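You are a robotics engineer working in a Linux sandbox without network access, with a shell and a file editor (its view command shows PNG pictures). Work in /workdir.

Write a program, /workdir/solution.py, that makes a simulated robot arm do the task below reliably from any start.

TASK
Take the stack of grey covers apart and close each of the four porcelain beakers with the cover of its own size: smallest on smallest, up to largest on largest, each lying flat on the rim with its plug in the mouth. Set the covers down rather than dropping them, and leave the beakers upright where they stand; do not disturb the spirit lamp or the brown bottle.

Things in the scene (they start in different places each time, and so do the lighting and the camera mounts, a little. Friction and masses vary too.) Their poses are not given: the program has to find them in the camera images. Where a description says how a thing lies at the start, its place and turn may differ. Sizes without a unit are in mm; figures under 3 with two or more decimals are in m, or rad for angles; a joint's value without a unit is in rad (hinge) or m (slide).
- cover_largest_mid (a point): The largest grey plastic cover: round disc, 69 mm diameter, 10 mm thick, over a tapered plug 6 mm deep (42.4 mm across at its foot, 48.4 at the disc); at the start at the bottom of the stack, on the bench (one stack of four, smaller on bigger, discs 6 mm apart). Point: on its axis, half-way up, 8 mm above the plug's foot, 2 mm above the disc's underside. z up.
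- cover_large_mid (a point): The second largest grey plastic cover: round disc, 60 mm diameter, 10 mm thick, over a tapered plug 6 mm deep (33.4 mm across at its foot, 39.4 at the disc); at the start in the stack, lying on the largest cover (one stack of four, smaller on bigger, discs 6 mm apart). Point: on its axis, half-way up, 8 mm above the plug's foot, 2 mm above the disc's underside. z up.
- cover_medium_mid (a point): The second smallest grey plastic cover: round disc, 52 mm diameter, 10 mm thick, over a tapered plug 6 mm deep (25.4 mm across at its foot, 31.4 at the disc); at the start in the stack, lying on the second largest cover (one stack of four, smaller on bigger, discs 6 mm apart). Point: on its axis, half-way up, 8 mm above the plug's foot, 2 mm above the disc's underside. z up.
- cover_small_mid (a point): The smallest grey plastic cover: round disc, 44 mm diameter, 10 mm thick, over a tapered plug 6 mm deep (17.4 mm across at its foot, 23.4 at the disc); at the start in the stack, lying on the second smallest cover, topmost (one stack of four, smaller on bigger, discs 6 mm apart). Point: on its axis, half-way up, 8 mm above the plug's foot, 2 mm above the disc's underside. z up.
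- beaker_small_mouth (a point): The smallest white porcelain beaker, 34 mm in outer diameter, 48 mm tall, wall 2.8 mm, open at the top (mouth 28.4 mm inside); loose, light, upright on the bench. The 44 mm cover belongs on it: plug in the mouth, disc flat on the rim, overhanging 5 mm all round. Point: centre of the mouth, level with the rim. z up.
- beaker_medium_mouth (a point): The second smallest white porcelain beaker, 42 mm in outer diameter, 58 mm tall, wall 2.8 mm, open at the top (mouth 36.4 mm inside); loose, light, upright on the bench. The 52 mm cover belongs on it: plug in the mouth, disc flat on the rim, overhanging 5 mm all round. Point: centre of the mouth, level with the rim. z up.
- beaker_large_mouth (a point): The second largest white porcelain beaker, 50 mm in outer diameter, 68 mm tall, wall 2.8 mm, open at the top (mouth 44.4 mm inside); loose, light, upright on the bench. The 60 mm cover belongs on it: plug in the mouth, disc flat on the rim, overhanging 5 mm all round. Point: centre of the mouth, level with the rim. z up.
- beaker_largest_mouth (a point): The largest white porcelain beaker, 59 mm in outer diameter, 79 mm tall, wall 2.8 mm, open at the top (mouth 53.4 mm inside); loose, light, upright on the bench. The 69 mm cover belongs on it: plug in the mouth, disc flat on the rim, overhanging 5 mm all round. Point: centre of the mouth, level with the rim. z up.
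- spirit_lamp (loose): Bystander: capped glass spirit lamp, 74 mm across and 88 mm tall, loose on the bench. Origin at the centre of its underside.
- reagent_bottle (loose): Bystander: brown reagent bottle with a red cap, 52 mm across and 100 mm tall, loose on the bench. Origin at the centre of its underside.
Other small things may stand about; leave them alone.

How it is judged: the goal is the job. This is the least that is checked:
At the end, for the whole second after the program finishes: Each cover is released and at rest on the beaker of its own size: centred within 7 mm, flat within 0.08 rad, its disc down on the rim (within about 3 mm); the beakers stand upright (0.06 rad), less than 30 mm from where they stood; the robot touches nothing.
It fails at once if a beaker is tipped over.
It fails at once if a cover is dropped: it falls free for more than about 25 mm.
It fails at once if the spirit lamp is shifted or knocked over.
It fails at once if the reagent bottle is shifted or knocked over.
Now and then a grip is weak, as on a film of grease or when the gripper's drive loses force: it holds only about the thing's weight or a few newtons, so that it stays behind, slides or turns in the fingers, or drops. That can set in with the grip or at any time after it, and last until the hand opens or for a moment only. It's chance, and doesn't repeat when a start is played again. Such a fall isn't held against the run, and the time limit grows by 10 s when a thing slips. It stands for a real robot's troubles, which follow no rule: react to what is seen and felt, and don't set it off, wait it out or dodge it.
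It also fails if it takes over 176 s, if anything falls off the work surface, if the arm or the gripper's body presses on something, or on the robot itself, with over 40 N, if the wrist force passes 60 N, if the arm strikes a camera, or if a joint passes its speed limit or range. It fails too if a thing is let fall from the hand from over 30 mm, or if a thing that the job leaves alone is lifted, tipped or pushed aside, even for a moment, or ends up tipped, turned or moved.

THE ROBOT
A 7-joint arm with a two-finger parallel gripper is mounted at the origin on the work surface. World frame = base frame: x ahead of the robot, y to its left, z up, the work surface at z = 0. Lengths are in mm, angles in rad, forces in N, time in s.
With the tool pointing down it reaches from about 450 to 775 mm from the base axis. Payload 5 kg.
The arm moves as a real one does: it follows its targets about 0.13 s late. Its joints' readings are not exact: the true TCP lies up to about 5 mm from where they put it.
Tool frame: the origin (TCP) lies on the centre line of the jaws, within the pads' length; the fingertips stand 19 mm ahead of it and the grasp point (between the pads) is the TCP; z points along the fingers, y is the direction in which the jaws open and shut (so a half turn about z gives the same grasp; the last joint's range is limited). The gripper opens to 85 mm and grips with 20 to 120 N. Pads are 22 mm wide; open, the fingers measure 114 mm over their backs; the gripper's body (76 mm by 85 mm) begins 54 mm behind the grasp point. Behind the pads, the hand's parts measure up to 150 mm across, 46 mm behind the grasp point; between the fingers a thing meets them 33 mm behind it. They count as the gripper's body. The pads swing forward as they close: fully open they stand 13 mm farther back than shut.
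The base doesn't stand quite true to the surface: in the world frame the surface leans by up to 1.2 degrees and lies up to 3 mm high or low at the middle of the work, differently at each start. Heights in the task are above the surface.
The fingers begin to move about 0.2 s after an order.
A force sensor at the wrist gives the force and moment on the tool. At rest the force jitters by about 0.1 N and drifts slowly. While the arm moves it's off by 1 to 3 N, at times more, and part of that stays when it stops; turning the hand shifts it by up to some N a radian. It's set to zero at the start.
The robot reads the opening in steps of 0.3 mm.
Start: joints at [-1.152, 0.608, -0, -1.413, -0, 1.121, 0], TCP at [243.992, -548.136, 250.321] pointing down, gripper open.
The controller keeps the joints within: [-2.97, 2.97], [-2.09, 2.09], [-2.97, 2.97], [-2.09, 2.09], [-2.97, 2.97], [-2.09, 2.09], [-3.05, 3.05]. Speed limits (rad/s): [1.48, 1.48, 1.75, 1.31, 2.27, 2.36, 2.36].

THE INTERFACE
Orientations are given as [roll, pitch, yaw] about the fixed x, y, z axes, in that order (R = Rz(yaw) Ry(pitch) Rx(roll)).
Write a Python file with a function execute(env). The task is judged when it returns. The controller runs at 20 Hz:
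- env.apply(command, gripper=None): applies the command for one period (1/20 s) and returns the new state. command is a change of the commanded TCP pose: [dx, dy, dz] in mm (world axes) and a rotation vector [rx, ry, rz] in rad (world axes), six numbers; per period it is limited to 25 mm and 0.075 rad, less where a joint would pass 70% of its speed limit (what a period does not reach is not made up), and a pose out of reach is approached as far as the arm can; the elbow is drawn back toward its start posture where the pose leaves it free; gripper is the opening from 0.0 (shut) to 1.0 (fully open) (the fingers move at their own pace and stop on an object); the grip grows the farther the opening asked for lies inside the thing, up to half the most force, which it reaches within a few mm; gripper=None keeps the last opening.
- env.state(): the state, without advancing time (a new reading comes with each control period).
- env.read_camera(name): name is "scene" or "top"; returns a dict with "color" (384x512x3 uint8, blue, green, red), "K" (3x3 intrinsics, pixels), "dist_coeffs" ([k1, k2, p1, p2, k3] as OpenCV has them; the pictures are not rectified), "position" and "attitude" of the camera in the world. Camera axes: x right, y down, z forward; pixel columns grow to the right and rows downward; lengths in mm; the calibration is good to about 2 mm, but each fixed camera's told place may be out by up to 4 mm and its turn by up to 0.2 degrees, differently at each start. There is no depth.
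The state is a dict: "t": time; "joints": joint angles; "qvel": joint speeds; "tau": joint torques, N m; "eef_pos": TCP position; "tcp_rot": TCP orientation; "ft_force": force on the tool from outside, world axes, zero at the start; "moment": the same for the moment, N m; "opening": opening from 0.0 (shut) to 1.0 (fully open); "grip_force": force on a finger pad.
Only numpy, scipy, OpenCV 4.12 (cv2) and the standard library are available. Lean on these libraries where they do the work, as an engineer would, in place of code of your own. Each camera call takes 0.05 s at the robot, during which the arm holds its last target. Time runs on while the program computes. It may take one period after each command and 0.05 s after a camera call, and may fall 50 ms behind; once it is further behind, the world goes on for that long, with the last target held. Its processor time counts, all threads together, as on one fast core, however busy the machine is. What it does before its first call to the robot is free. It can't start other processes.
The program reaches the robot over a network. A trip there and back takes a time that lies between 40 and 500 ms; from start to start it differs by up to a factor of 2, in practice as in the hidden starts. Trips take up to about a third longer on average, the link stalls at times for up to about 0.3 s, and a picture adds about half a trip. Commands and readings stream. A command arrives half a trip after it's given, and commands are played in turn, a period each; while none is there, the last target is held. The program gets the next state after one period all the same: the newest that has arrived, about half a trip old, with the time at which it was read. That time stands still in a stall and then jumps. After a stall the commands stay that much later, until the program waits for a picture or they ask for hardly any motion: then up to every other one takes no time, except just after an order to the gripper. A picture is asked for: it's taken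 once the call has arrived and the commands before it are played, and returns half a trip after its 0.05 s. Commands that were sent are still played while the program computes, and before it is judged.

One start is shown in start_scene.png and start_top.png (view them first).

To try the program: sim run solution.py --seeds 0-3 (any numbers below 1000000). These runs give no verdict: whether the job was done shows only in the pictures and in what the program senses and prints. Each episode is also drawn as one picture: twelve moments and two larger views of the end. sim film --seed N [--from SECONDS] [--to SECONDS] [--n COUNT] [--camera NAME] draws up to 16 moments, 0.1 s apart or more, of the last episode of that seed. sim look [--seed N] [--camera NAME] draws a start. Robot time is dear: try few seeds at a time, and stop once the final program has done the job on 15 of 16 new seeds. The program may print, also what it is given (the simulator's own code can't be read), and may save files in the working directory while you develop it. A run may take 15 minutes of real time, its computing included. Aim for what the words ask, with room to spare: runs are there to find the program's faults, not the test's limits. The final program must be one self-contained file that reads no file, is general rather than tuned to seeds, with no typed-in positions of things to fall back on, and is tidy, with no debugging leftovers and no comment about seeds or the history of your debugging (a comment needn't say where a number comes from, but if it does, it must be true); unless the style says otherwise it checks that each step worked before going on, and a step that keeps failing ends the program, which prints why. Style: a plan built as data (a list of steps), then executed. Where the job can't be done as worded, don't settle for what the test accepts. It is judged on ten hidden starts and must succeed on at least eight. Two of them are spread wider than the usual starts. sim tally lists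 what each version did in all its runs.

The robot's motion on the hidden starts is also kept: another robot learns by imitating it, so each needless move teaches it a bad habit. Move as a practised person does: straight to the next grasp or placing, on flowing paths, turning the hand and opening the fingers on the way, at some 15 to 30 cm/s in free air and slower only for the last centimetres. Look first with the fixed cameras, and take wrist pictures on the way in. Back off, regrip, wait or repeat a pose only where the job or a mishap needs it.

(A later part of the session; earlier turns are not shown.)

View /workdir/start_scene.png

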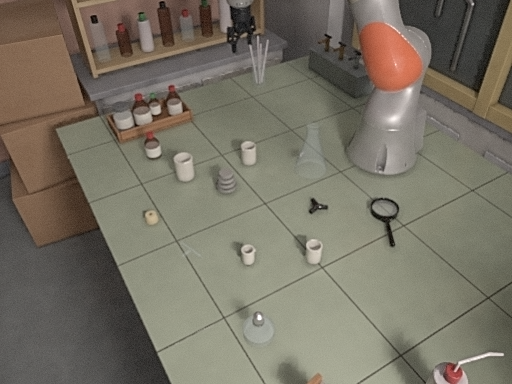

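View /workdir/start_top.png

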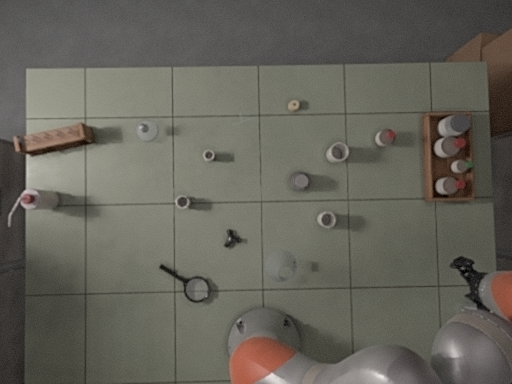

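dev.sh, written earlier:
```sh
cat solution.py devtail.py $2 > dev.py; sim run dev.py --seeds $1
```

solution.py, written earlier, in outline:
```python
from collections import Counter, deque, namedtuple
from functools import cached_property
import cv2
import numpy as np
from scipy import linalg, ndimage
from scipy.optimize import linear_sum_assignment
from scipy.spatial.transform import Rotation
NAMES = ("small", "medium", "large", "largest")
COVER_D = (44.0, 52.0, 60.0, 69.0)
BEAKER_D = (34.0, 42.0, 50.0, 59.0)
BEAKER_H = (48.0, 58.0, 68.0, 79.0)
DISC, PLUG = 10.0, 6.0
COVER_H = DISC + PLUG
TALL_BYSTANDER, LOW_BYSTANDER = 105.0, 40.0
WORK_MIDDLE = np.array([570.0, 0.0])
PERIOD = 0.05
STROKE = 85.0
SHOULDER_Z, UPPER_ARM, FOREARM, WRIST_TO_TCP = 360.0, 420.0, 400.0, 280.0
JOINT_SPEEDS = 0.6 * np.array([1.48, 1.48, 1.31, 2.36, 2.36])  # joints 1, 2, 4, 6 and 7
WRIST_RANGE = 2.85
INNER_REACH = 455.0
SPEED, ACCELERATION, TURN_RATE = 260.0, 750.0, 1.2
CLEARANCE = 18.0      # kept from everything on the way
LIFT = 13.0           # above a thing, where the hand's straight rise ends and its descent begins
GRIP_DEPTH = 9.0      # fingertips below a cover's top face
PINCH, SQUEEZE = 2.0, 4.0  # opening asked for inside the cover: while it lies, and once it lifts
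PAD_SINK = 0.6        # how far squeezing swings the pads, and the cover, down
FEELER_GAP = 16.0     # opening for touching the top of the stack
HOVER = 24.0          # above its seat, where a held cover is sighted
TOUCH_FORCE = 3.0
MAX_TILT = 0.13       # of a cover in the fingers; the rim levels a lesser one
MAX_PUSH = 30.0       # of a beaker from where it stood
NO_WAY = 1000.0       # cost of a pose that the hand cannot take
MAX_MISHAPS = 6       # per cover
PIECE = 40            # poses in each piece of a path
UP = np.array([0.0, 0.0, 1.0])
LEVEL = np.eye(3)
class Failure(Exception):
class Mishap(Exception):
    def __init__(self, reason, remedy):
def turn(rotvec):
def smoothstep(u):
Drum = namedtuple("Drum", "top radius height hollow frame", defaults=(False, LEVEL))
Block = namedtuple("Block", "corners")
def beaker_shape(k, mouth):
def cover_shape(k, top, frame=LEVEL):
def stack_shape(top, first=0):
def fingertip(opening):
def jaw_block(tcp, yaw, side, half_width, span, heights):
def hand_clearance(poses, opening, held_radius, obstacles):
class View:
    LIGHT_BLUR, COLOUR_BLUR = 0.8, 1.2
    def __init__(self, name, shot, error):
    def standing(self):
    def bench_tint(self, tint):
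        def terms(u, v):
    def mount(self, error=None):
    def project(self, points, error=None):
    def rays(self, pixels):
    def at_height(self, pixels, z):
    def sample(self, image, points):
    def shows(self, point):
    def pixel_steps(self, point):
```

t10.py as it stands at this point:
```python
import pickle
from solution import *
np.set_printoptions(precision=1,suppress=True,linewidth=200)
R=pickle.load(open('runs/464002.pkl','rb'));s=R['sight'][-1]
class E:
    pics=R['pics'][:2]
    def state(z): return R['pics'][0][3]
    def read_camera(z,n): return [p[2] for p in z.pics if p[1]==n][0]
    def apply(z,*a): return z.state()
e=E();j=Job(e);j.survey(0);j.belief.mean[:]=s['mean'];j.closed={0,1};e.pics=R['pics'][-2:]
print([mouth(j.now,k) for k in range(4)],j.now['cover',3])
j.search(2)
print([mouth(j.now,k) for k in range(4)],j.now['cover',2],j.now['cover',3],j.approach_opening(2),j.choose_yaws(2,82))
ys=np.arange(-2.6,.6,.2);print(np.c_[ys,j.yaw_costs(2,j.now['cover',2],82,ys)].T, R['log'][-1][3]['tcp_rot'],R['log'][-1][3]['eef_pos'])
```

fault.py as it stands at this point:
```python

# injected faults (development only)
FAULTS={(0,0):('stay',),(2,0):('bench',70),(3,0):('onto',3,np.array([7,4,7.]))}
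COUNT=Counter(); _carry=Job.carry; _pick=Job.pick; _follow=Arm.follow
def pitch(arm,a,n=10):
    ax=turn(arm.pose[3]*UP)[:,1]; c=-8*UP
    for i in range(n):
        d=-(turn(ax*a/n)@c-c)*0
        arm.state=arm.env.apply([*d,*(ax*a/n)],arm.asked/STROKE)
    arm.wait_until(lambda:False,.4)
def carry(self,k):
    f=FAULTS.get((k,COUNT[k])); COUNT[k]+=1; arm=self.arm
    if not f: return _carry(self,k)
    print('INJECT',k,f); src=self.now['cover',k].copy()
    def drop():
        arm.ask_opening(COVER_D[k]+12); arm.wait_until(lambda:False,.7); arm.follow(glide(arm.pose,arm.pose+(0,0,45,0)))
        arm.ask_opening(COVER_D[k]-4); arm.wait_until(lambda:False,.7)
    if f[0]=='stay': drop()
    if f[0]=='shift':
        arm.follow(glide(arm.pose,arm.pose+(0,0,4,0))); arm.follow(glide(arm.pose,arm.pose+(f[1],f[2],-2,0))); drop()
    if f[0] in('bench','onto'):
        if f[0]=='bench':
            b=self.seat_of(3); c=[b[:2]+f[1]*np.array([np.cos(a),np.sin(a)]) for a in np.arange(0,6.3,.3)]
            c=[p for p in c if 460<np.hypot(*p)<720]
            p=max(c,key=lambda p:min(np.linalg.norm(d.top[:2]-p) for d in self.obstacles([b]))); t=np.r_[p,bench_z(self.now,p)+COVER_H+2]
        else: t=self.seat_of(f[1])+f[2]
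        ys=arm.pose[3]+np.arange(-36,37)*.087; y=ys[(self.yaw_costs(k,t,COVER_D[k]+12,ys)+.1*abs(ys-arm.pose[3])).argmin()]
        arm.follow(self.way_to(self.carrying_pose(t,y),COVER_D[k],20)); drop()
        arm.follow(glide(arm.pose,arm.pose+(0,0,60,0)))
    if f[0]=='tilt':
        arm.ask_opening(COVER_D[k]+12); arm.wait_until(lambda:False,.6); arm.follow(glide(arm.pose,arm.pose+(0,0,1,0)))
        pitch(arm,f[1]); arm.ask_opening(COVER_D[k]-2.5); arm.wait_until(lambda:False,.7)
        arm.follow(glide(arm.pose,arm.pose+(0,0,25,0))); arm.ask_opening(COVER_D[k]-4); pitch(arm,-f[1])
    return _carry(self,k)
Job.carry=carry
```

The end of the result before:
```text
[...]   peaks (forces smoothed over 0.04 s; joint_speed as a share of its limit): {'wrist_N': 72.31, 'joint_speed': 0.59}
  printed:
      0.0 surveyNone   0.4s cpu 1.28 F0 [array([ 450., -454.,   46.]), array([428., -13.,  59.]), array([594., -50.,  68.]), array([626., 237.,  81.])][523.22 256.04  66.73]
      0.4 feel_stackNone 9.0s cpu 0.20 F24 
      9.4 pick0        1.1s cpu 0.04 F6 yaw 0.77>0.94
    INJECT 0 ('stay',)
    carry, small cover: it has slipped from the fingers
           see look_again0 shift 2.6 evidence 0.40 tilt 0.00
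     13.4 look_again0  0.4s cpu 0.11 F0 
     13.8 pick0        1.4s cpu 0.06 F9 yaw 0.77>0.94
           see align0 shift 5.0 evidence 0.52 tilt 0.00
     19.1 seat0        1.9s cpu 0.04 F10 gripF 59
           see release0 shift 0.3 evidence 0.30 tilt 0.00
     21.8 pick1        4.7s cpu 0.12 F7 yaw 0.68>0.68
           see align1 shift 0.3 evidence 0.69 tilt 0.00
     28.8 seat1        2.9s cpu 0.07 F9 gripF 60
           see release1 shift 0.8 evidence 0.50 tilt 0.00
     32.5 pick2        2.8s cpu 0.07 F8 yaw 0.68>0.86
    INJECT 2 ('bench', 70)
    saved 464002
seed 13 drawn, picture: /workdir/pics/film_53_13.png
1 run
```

```bash
cd /workdir; python3 - <<'E'
import pickle
from solution import *
np.set_printoptions(precision=1,suppress=True,linewidth=200)
R=pickle.load(open('runs/464002.pkl','rb'));s=R['sight'][-1];b=Belief();b.mean[:]=s['mean'];m=mouth(b.now,3)
for tag,c,g,st in R['log'][-4:]:
    p=st['eef_pos']+arm_error_map(st['eef_pos'])@b.now['arm'];print(round(st['t'],2),st['tcp_rot'][2].round(2),(m-p)@turn(st['tcp_rot'][2]*UP),st['ft_force'])
E
sed -i "s/('bench',70)/('bench',78)/; s/        arm.follow(self.way_to(self.carrying_pose(t,y)/        print('yaw cost',self.yaw_costs(k,t,COVER_D[k]+12,np.array([y])))\n&/" fault.py;  sh dev.sh 13 fault.py | grep -v "obs "
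```

```text
36.67 0.68 [  5.4  22.2 -42.2] [ 1.9 -0.1  0.9]
36.72 0.68 [ -0.1  31.3 -38.1] [ 0.8 -0.5  0.1]
36.77 0.68 [ -5.   39.5 -32.7] [ 2.  -0.5  1. ]
36.82 0.68 [ -9.3  46.7 -25.9] [ 2.2 -0.7  0.3]
seed 13: ran (91.73 s, 8.54 s of it while the program computed)
  peaks (forces smoothed over 0.04 s; joint_speed as a share of its limit): {'wrist_N': 24.71, 'joint_speed': 0.57}
  printed:
      0.0 surveyNone   0.4s cpu 1.23 F0 [array([ 450., -454.,   46.]), array([428., -13.,  59.]), array([594., -50.,  68.]), array([626., 237.,  81.])][523.22 256.04  66.73]
      0.4 feel_stackNone 8.9s cpu 0.20 F26 
      9.3 pick0        1.1s cpu 0.05 F6 yaw 0.77>0.94
    INJECT 0 ('stay',)
    carry, small cover: it has slipped from the fingers
           see look_again0 shift 2.6 evidence 0.39 tilt 0.00
     13.3 look_again0  0.4s cpu 0.11 F0 
     13.8 pick0        1.4s cpu 0.06 F9 yaw 0.77>0.94
           see align0 shift 5.0 evidence 0.52 tilt 0.00
     19.1 seat0        1.9s cpu 0.04 F8 gripF 59
           see release0 shift 0.3 evidence 0.29 tilt 0.00
     21.8 pick1        4.7s cpu 0.12 F6 yaw 0.68>0.68
           see align1 shift 0.0 evidence 0.68 tilt 0.00
     28.8 seat1        2.9s cpu 0.07 F8 gripF 60
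           see release1 shift 0.7 evidence 0.53 tilt 0.00
     32.5 pick2        2.8s cpu 0.08 F8 yaw 0.68>0.86
    INJECT 2 ('bench', 78)
    yaw cost [2.08]
    carry, large cover: it has slipped from the fingers
           see look_again2 shift 7.6 evidence 0.12 tilt 0.00
     41.4 look_again2  0.4s cpu 0.12 F0 
    look_again, large cover: it is not where it lay
     41.9 search2      4.8s cpu 1.99 F2 
     46.7 pick2        6.4s cpu 0.11 F12 yaw -0.54>0.86
           see align2 shift 0.9 evidence 0.62 tilt 0.00
     55.5 seat2        2.5s cpu 0.05 F8 gripF 62
           see release2 shift 0.9 evidence 0.47 tilt 0.00
     58.8 pick3        3.1s cpu 0.07 F11 yaw 0.68>0.86
    INJECT 3 ('onto', 3, array([7., 4., 7.]))
    yaw cost [0.]
    carry, largest cover: it has slipped from the fingers
           see look_again3 shift 4.6 evidence 0.00 tilt 0.00
     67.1 look_again3  0.4s cpu 0.20 F0 
    look_again, largest cover: it is not where it lay
     67.5 search3      4.9s cpu 1.47 F2 
     72.4 pick3        5.9s cpu 0.12 F14 yaw -2.02>-2.02
           see align3 shift 5.1 evidence 0.51 tilt 0.00
     79.3 seat3        2.5s cpu 0.04 F5 gripF 63
           see release3 shift 2.0 evidence 0.40 tilt 0.00
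    All four beakers are closed.
    AUDIT [ 0.6 -0.8 -1.1] [ 0.4 -0.3  0.1] [ 0.8 -0.4 -0.7] [ 1.5  0.2 -0.9]
    saved 464002
seed 13 drawn, picture: /workdir/pics/film_54_13.png
1 run
```

```bash
cd /workdir; awk 'length>120{print FNR}' solution.py; md5sum solution.py; sim run solution.py --seeds 200-207 | tee f1.txt | grep -v printed
cat > ends.py <<'E'
import re,sys,cv2,numpy as np
ims=[]
for seed,p in re.findall(r'seed (\d+) drawn, picture: (\S+)',open(sys.argv[1]).read()):
    a=cv2.imread(p)[675:];a=np.hstack([a[100:330,110:490],a[110:340,720:1100]]);a=cv2.resize(a,None,fx=1.3,fy=1.3,interpolation=cv2.INTER_CUBIC)
    cv2.putText(a,seed,(5,25),0,.8,(0,255,255),2);ims.append(a)
cv2.imwrite('a.png',np.vstack([np.hstack(ims[i:i+2]) for i in range(0,len(ims),2)]))
E
sed -i 's/a\[100:330,110:490\],a\[110:340,720:1100\]/a[70:350,110:490],a[100:380,700:1080]/' ends.py; python3 ends.py f1.txt
```

View /workdir/a.png

```text
f7a1f499305006592d02ab397ba611ea  solution.py
seed 200: ran (36.22 s, 1.91 s of it while the program computed)
  peaks (forces smoothed over 0.04 s; joint_speed as a share of its limit): {'wrist_N': 24.4, 'joint_speed': 0.43}
    All four beakers are closed.
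seed 201: ran (46.58 s, 2.63 s of it while the program computed)
  peaks (forces smoothed over 0.04 s; joint_speed as a share of its limit): {'wrist_N': 24.18, 'joint_speed': 0.6}
    align, small cover: it has turned in the fingers
    All four beakers are closed.
seed 202: ran (43.5 s, 1.53 s of it while the program computed)
  peaks (forces smoothed over 0.04 s; joint_speed as a share of its limit): {'wrist_N': 24.09, 'joint_speed': 0.58}
    All four beakers are closed.
seed 203: ran (40.53 s, 1.9 s of it while the program computed)
  peaks (forces smoothed over 0.04 s; joint_speed as a share of its limit): {'wrist_N': 23.08, 'joint_speed': 0.51}
    All four beakers are closed.
seed 204: ran (37.59 s, 1.71 s of it while the program computed)
  peaks (forces smoothed over 0.04 s; joint_speed as a share of its limit): {'wrist_N': 25.86, 'joint_speed': 0.58}
    All four beakers are closed.
seed 205: ran (43.37 s, 1.7 s of it while the program computed)
  peaks (forces smoothed over 0.04 s; joint_speed as a share of its limit): {'wrist_N': 21.86, 'joint_speed': 0.4}
    All four beakers are closed.
seed 206: ran (43.31 s, 1.86 s of it while the program computed)
  peaks (forces smoothed over 0.04 s; joint_speed as a share of its limit): {'wrist_N': 19.53, 'joint_speed': 0.6}
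    All four beakers are closed.
seed 207: ran (41.13 s, 1.68 s of it while the program computed)
  peaks (forces smoothed over 0.04 s; joint_speed as a share of its limit): {'wrist_N': 21.36, 'joint_speed': 0.56}
    All four beakers are closed.
seed 200 drawn, picture: /workdir/pics/film_62_200.png
seed 201 drawn, picture: /workdir/pics/film_62_201.png
seed 202 drawn, picture: /workdir/pics/film_62_202.png
seed 203 drawn, picture: /workdir/pics/film_62_203.png
seed 204 drawn, picture: /workdir/pics/film_62_204.png
seed 205 drawn, picture: /workdir/pics/film_62_205.png
seed 206 drawn, picture: /workdir/pics/film_62_206.png
seed 207 drawn, picture: /workdir/pics/film_62_207.png
8 run
```

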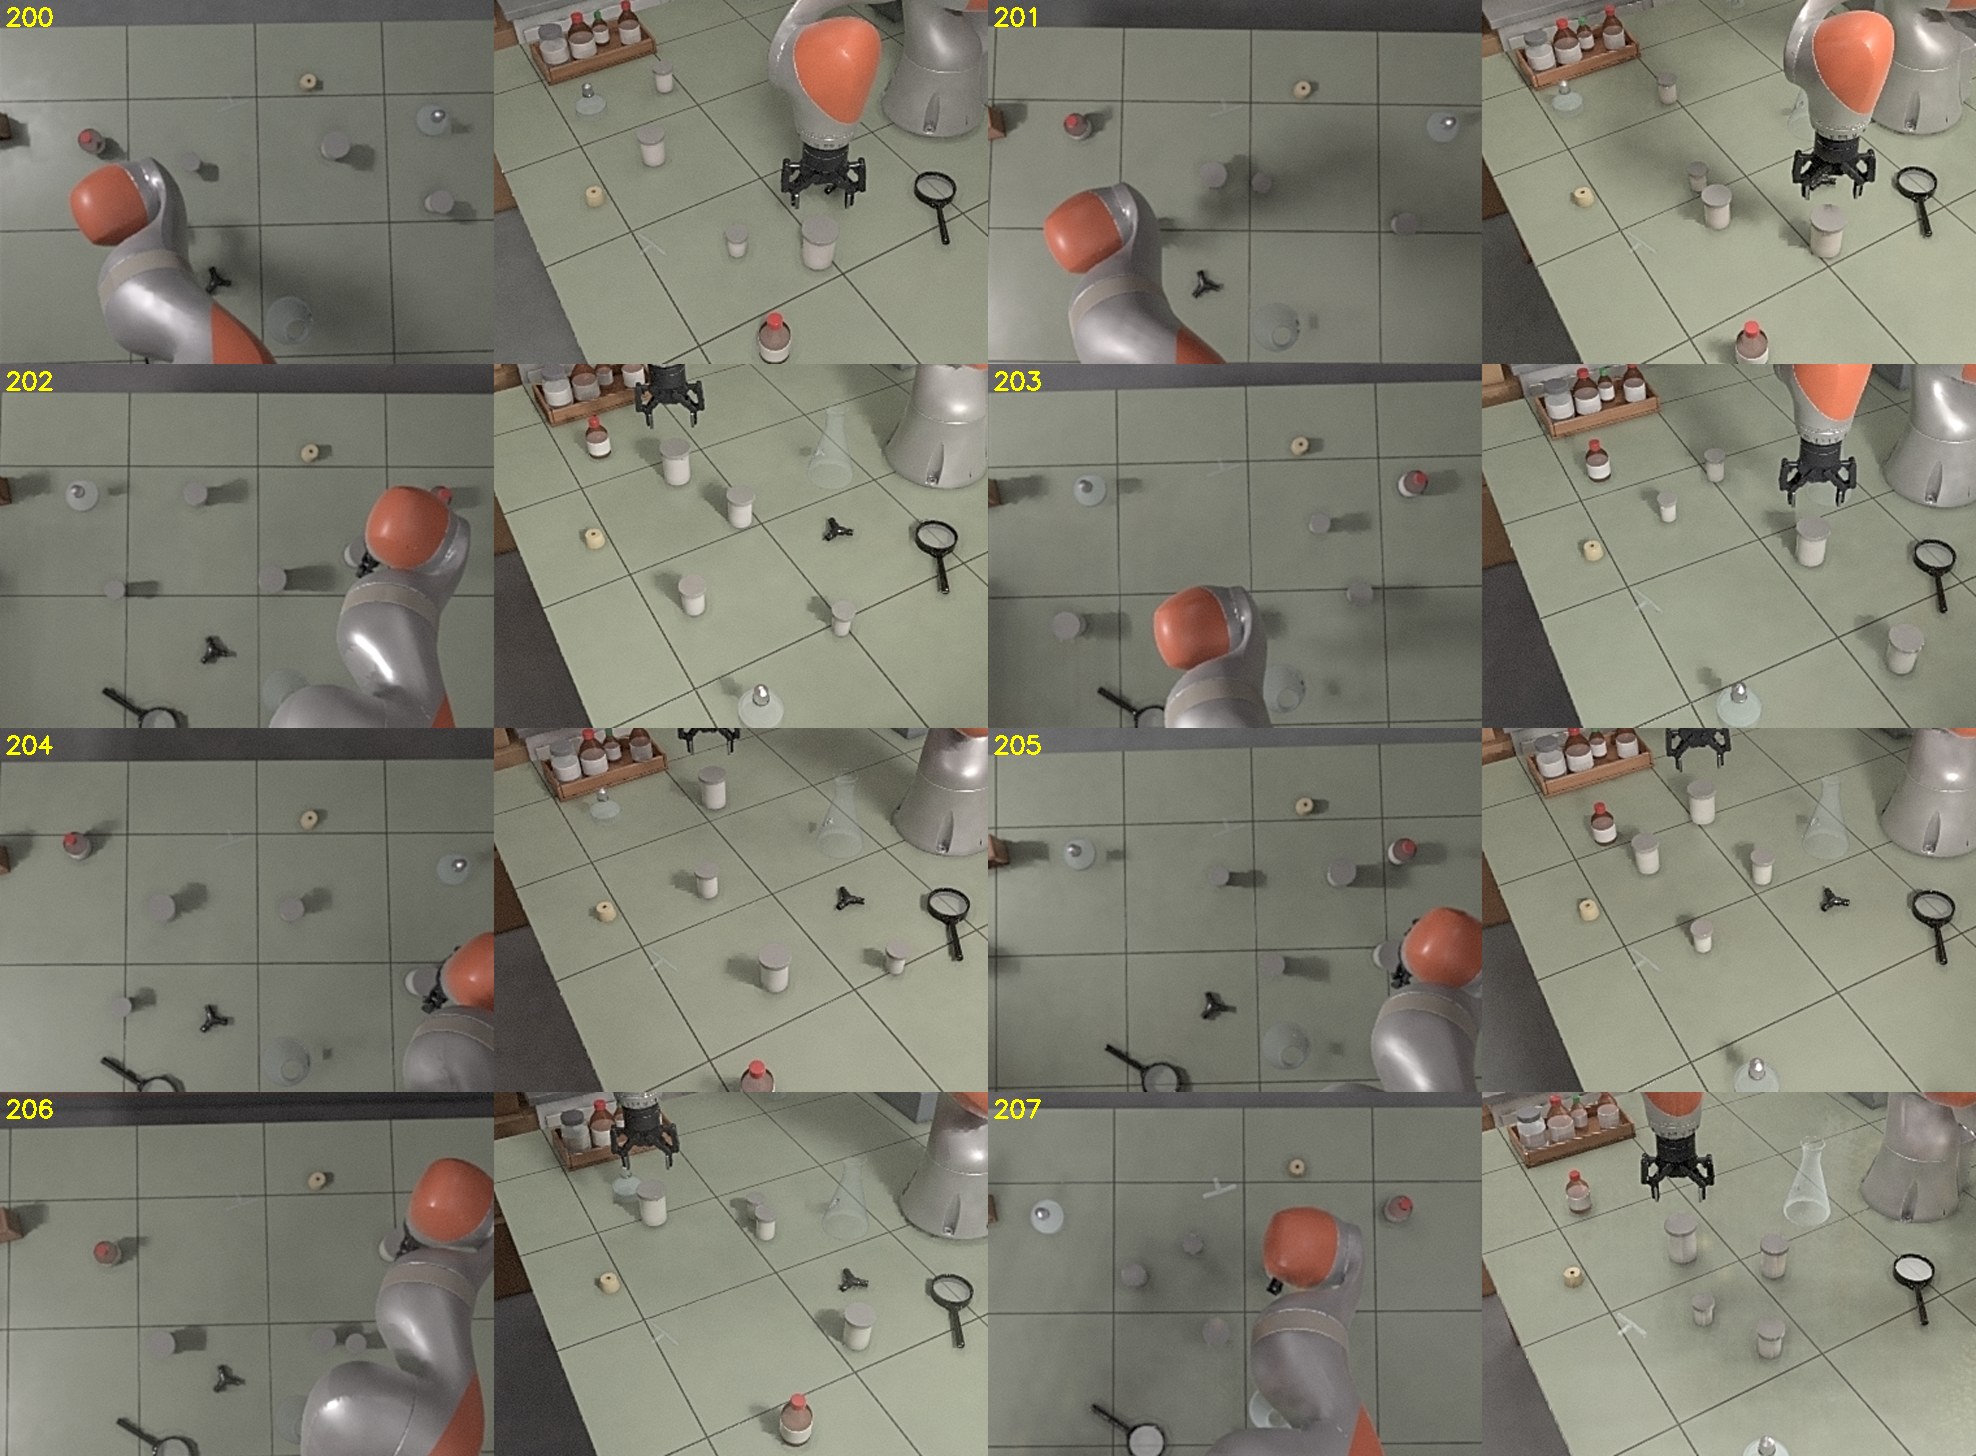

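```bash
cd /workdir && md5sum solution.py && sim run solution.py --seeds 208-215 | tee f2.txt; python3 ends.py f2.txt
```

```text
f7a1f499305006592d02ab397ba611ea  solution.py
seed 208: ran (46.88 s, 1.77 s of it while the program computed)
  peaks (forces smoothed over 0.04 s; joint_speed as a share of its limit): {'wrist_N': 27.3, 'joint_speed': 0.49}
  printed:
    All four beakers are closed.
seed 209: ran (42.35 s, 1.43 s of it while the program computed)
  peaks (forces smoothed over 0.04 s; joint_speed as a share of its limit): {'wrist_N': 24.38, 'joint_speed': 0.6}
  printed:
    All four beakers are closed.
seed 210: ran (39.39 s, 1.48 s of it while the program computed)
  peaks (forces smoothed over 0.04 s; joint_speed as a share of its limit): {'wrist_N': 24.41, 'joint_speed': 0.49}
  printed:
    All four beakers are closed.
seed 211: ran (43.25 s, 1.59 s of it while the program computed)
  peaks (forces smoothed over 0.04 s; joint_speed as a share of its limit): {'wrist_N': 30.11, 'joint_speed': 0.55}
  printed:
    All four beakers are closed.
seed 212: ran (47.49 s, 1.72 s of it while the program computed)
  peaks (forces smoothed over 0.04 s; joint_speed as a share of its limit): {'wrist_N': 22.82, 'joint_speed': 0.44}
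  printed:
    All four beakers are closed.
seed 213: ran (44.13 s, 2.04 s of it while the program computed)
  peaks (forces smoothed over 0.04 s; joint_speed as a share of its limit): {'wrist_N': 26.18, 'joint_speed': 0.44}
  printed:
    All four beakers are closed.
seed 214: ran (43.15 s, 1.93 s of it while the program computed)
  peaks (forces smoothed over 0.04 s; joint_speed as a share of its limit): {'wrist_N': 19.6, 'joint_speed': 0.43}
  printed:
    All four beakers are closed.
seed 215: ran (43.12 s, 1.68 s of it while the program computed)
  peaks (forces smoothed over 0.04 s; joint_speed as a share of its limit): {'wrist_N': 26.68, 'joint_speed': 0.54}
  printed:
    All four beakers are closed.
seed 208 drawn, picture: /workdir/pics/film_70_208.png
seed 209 drawn, picture: /workdir/pics/film_70_209.png
seed 210 drawn, picture: /workdir/pics/film_70_210.png
seed 211 drawn, picture: /workdir/pics/film_70_211.png
seed 212 drawn, picture: /workdir/pics/film_70_212.png
seed 213 drawn, picture: /workdir/pics/film_70_213.png
seed 214 drawn, picture: /workdir/pics/film_70_214.png
seed 215 drawn, picture: /workdir/pics/film_70_215.png
8 run
```

View /workdir/a.png

```bash
cd /workdir && sim tally | tail -60; wc -l solution.py; grep -nE "open\(|imwrite|imread|np\.load|np\.save|seed|debug" solution.py
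```

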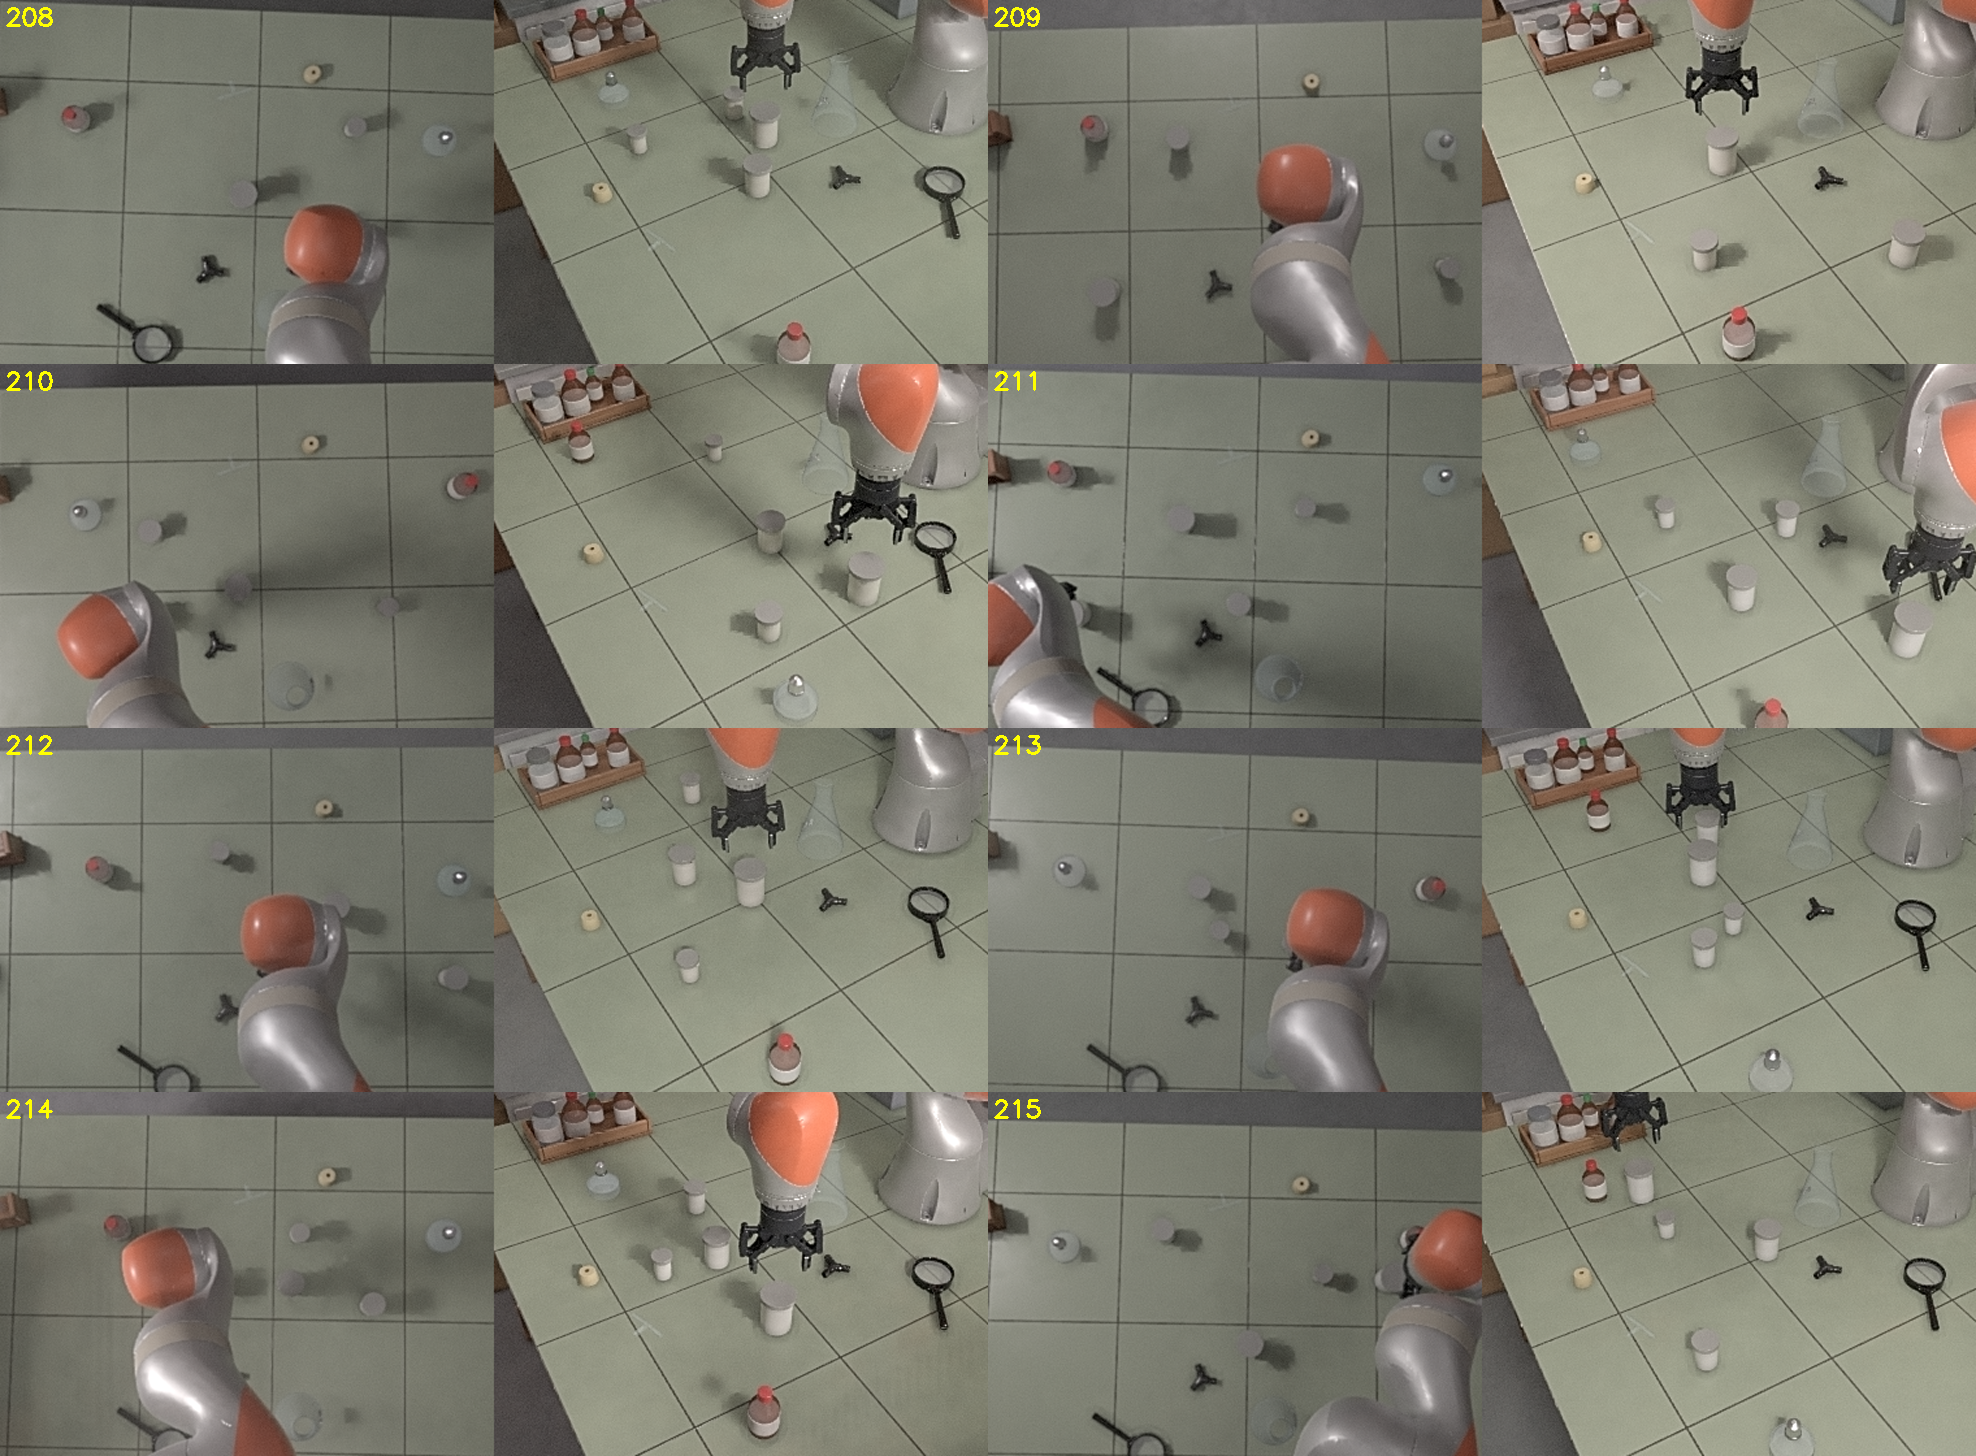

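```text
versions 1-3: 10 runs
version 4, dev.py: 4 runs, on seeds 0-3; peak wrist force 32 N, highest fall 0 mm, largest shift of a thing to be left alone 0 mm
version 5, dev.py: 4 runs, on seeds 4-7; peak wrist force 39 N, highest fall 0 mm, largest shift of a thing to be left alone 0 mm
version 6, probe.py: 20 runs, on seeds 8-27; peak wrist force 0 N, highest fall 0 mm, largest shift of a thing to be left alone 0 mm
version 7, dev.py: 4 runs, on seeds 6-7,20,25; peak wrist force 52 N, highest fall 1 mm, largest shift of a thing to be left alone 3 mm
version 8, dev.py: 1 runs, on seeds 12; peak wrist force 24 N, highest fall 1 mm, largest shift of a thing to be left alone 1 mm
version 9, dev.py: 1 runs, on seeds 13; peak wrist force 24 N, highest fall 1 mm, largest shift of a thing to be left alone 0 mm
version 10, dev.py: 1 runs, on seeds 13; peak wrist force 28 N, highest fall 1 mm, largest shift of a thing to be left alone 17 mm
version 11, dev.py: 6 runs, on seeds 100-105; peak wrist force 28 N, highest fall 0 mm, largest shift of a thing to be left alone 1 mm
version 12, dev.py: 1 runs, on seeds 13; peak wrist force 50 N, highest fall 0 mm, largest shift of a thing to be left alone 111 mm
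version 13, dev.py: 1 runs, on seeds 13; peak wrist force 72 N, highest fall 0 mm, largest shift of a thing to be left alone 6 mm
version 14, dev.py: 1 runs, on seeds 13; peak wrist force 25 N, highest fall 1 mm, largest shift of a thing to be left alone 1 mm
version 15, solution.py as it stands: 16 runs, on seeds 200-215; peak wrist force 30 N, highest fall 0 mm, largest shift of a thing to be left alone 1 mm
1162 solution.py
```

View /workdir/pics/film_70_210.png

View /workdir/pics/film_70_209.png

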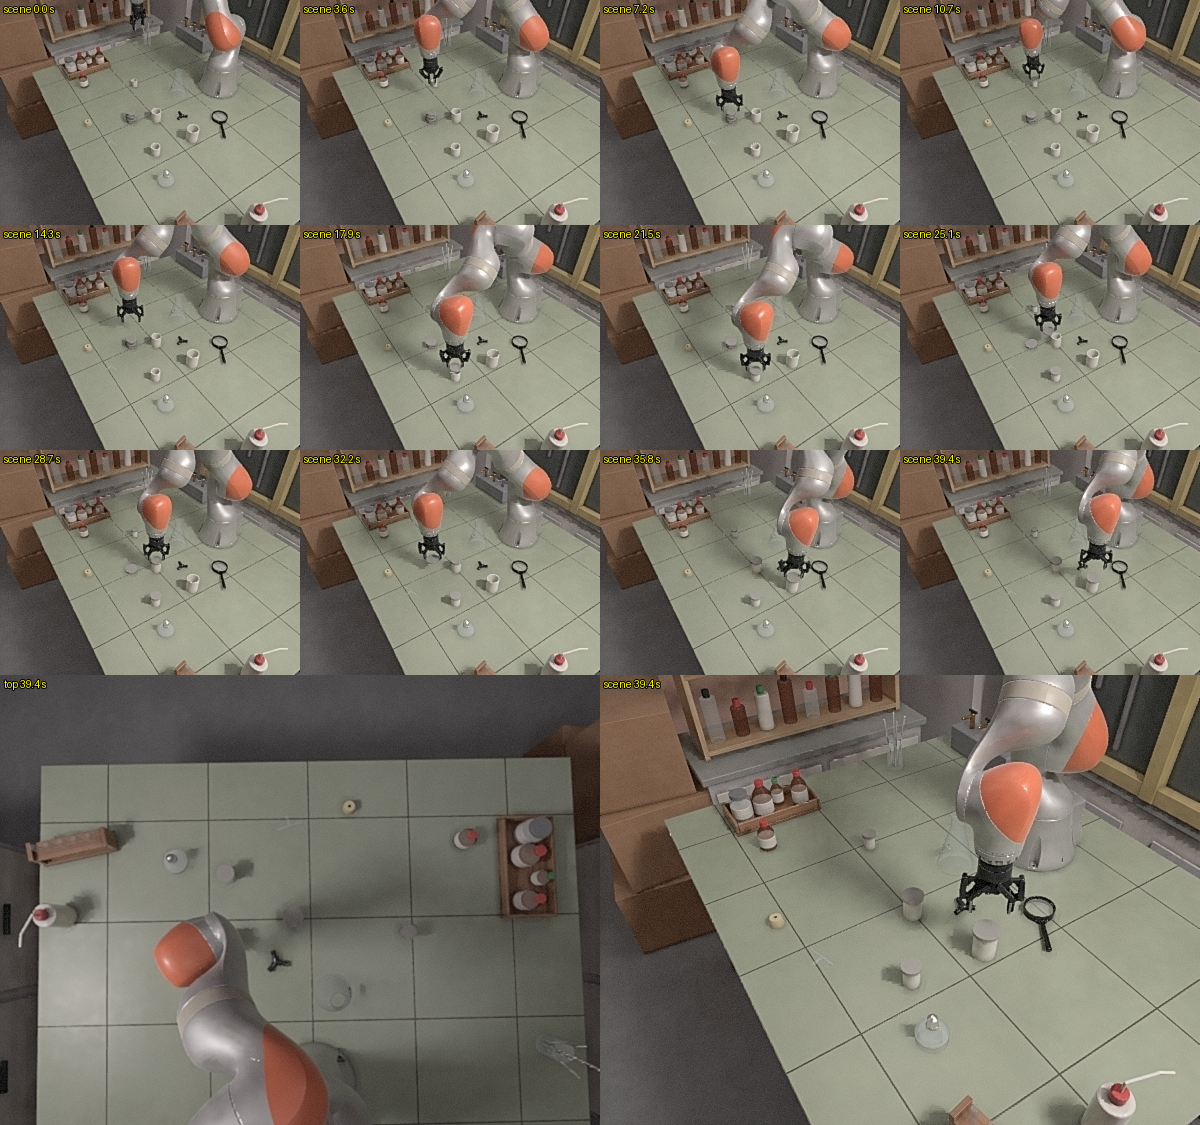

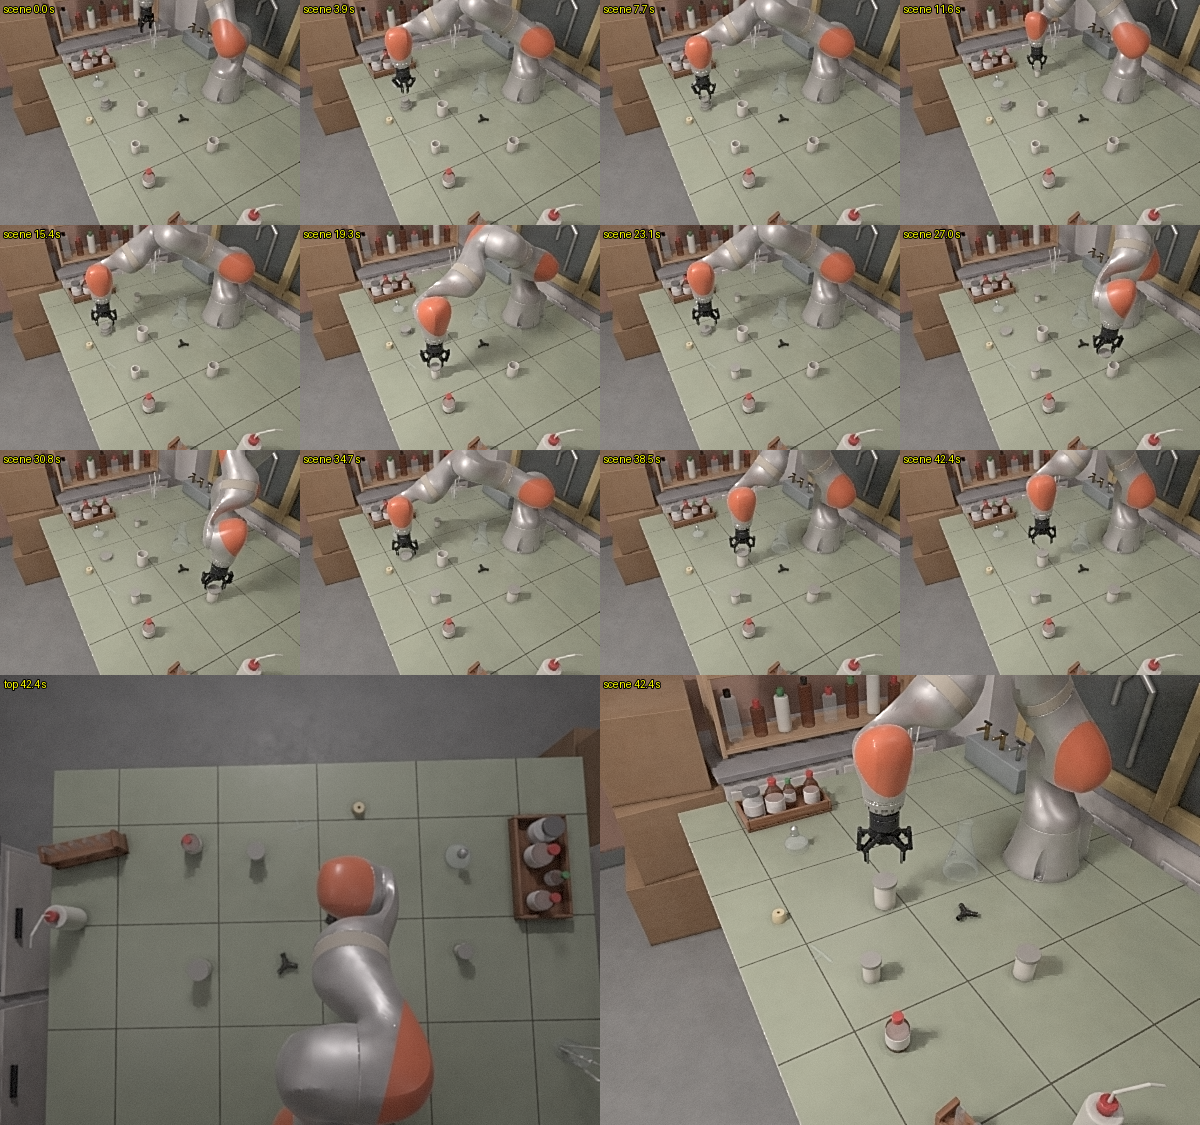

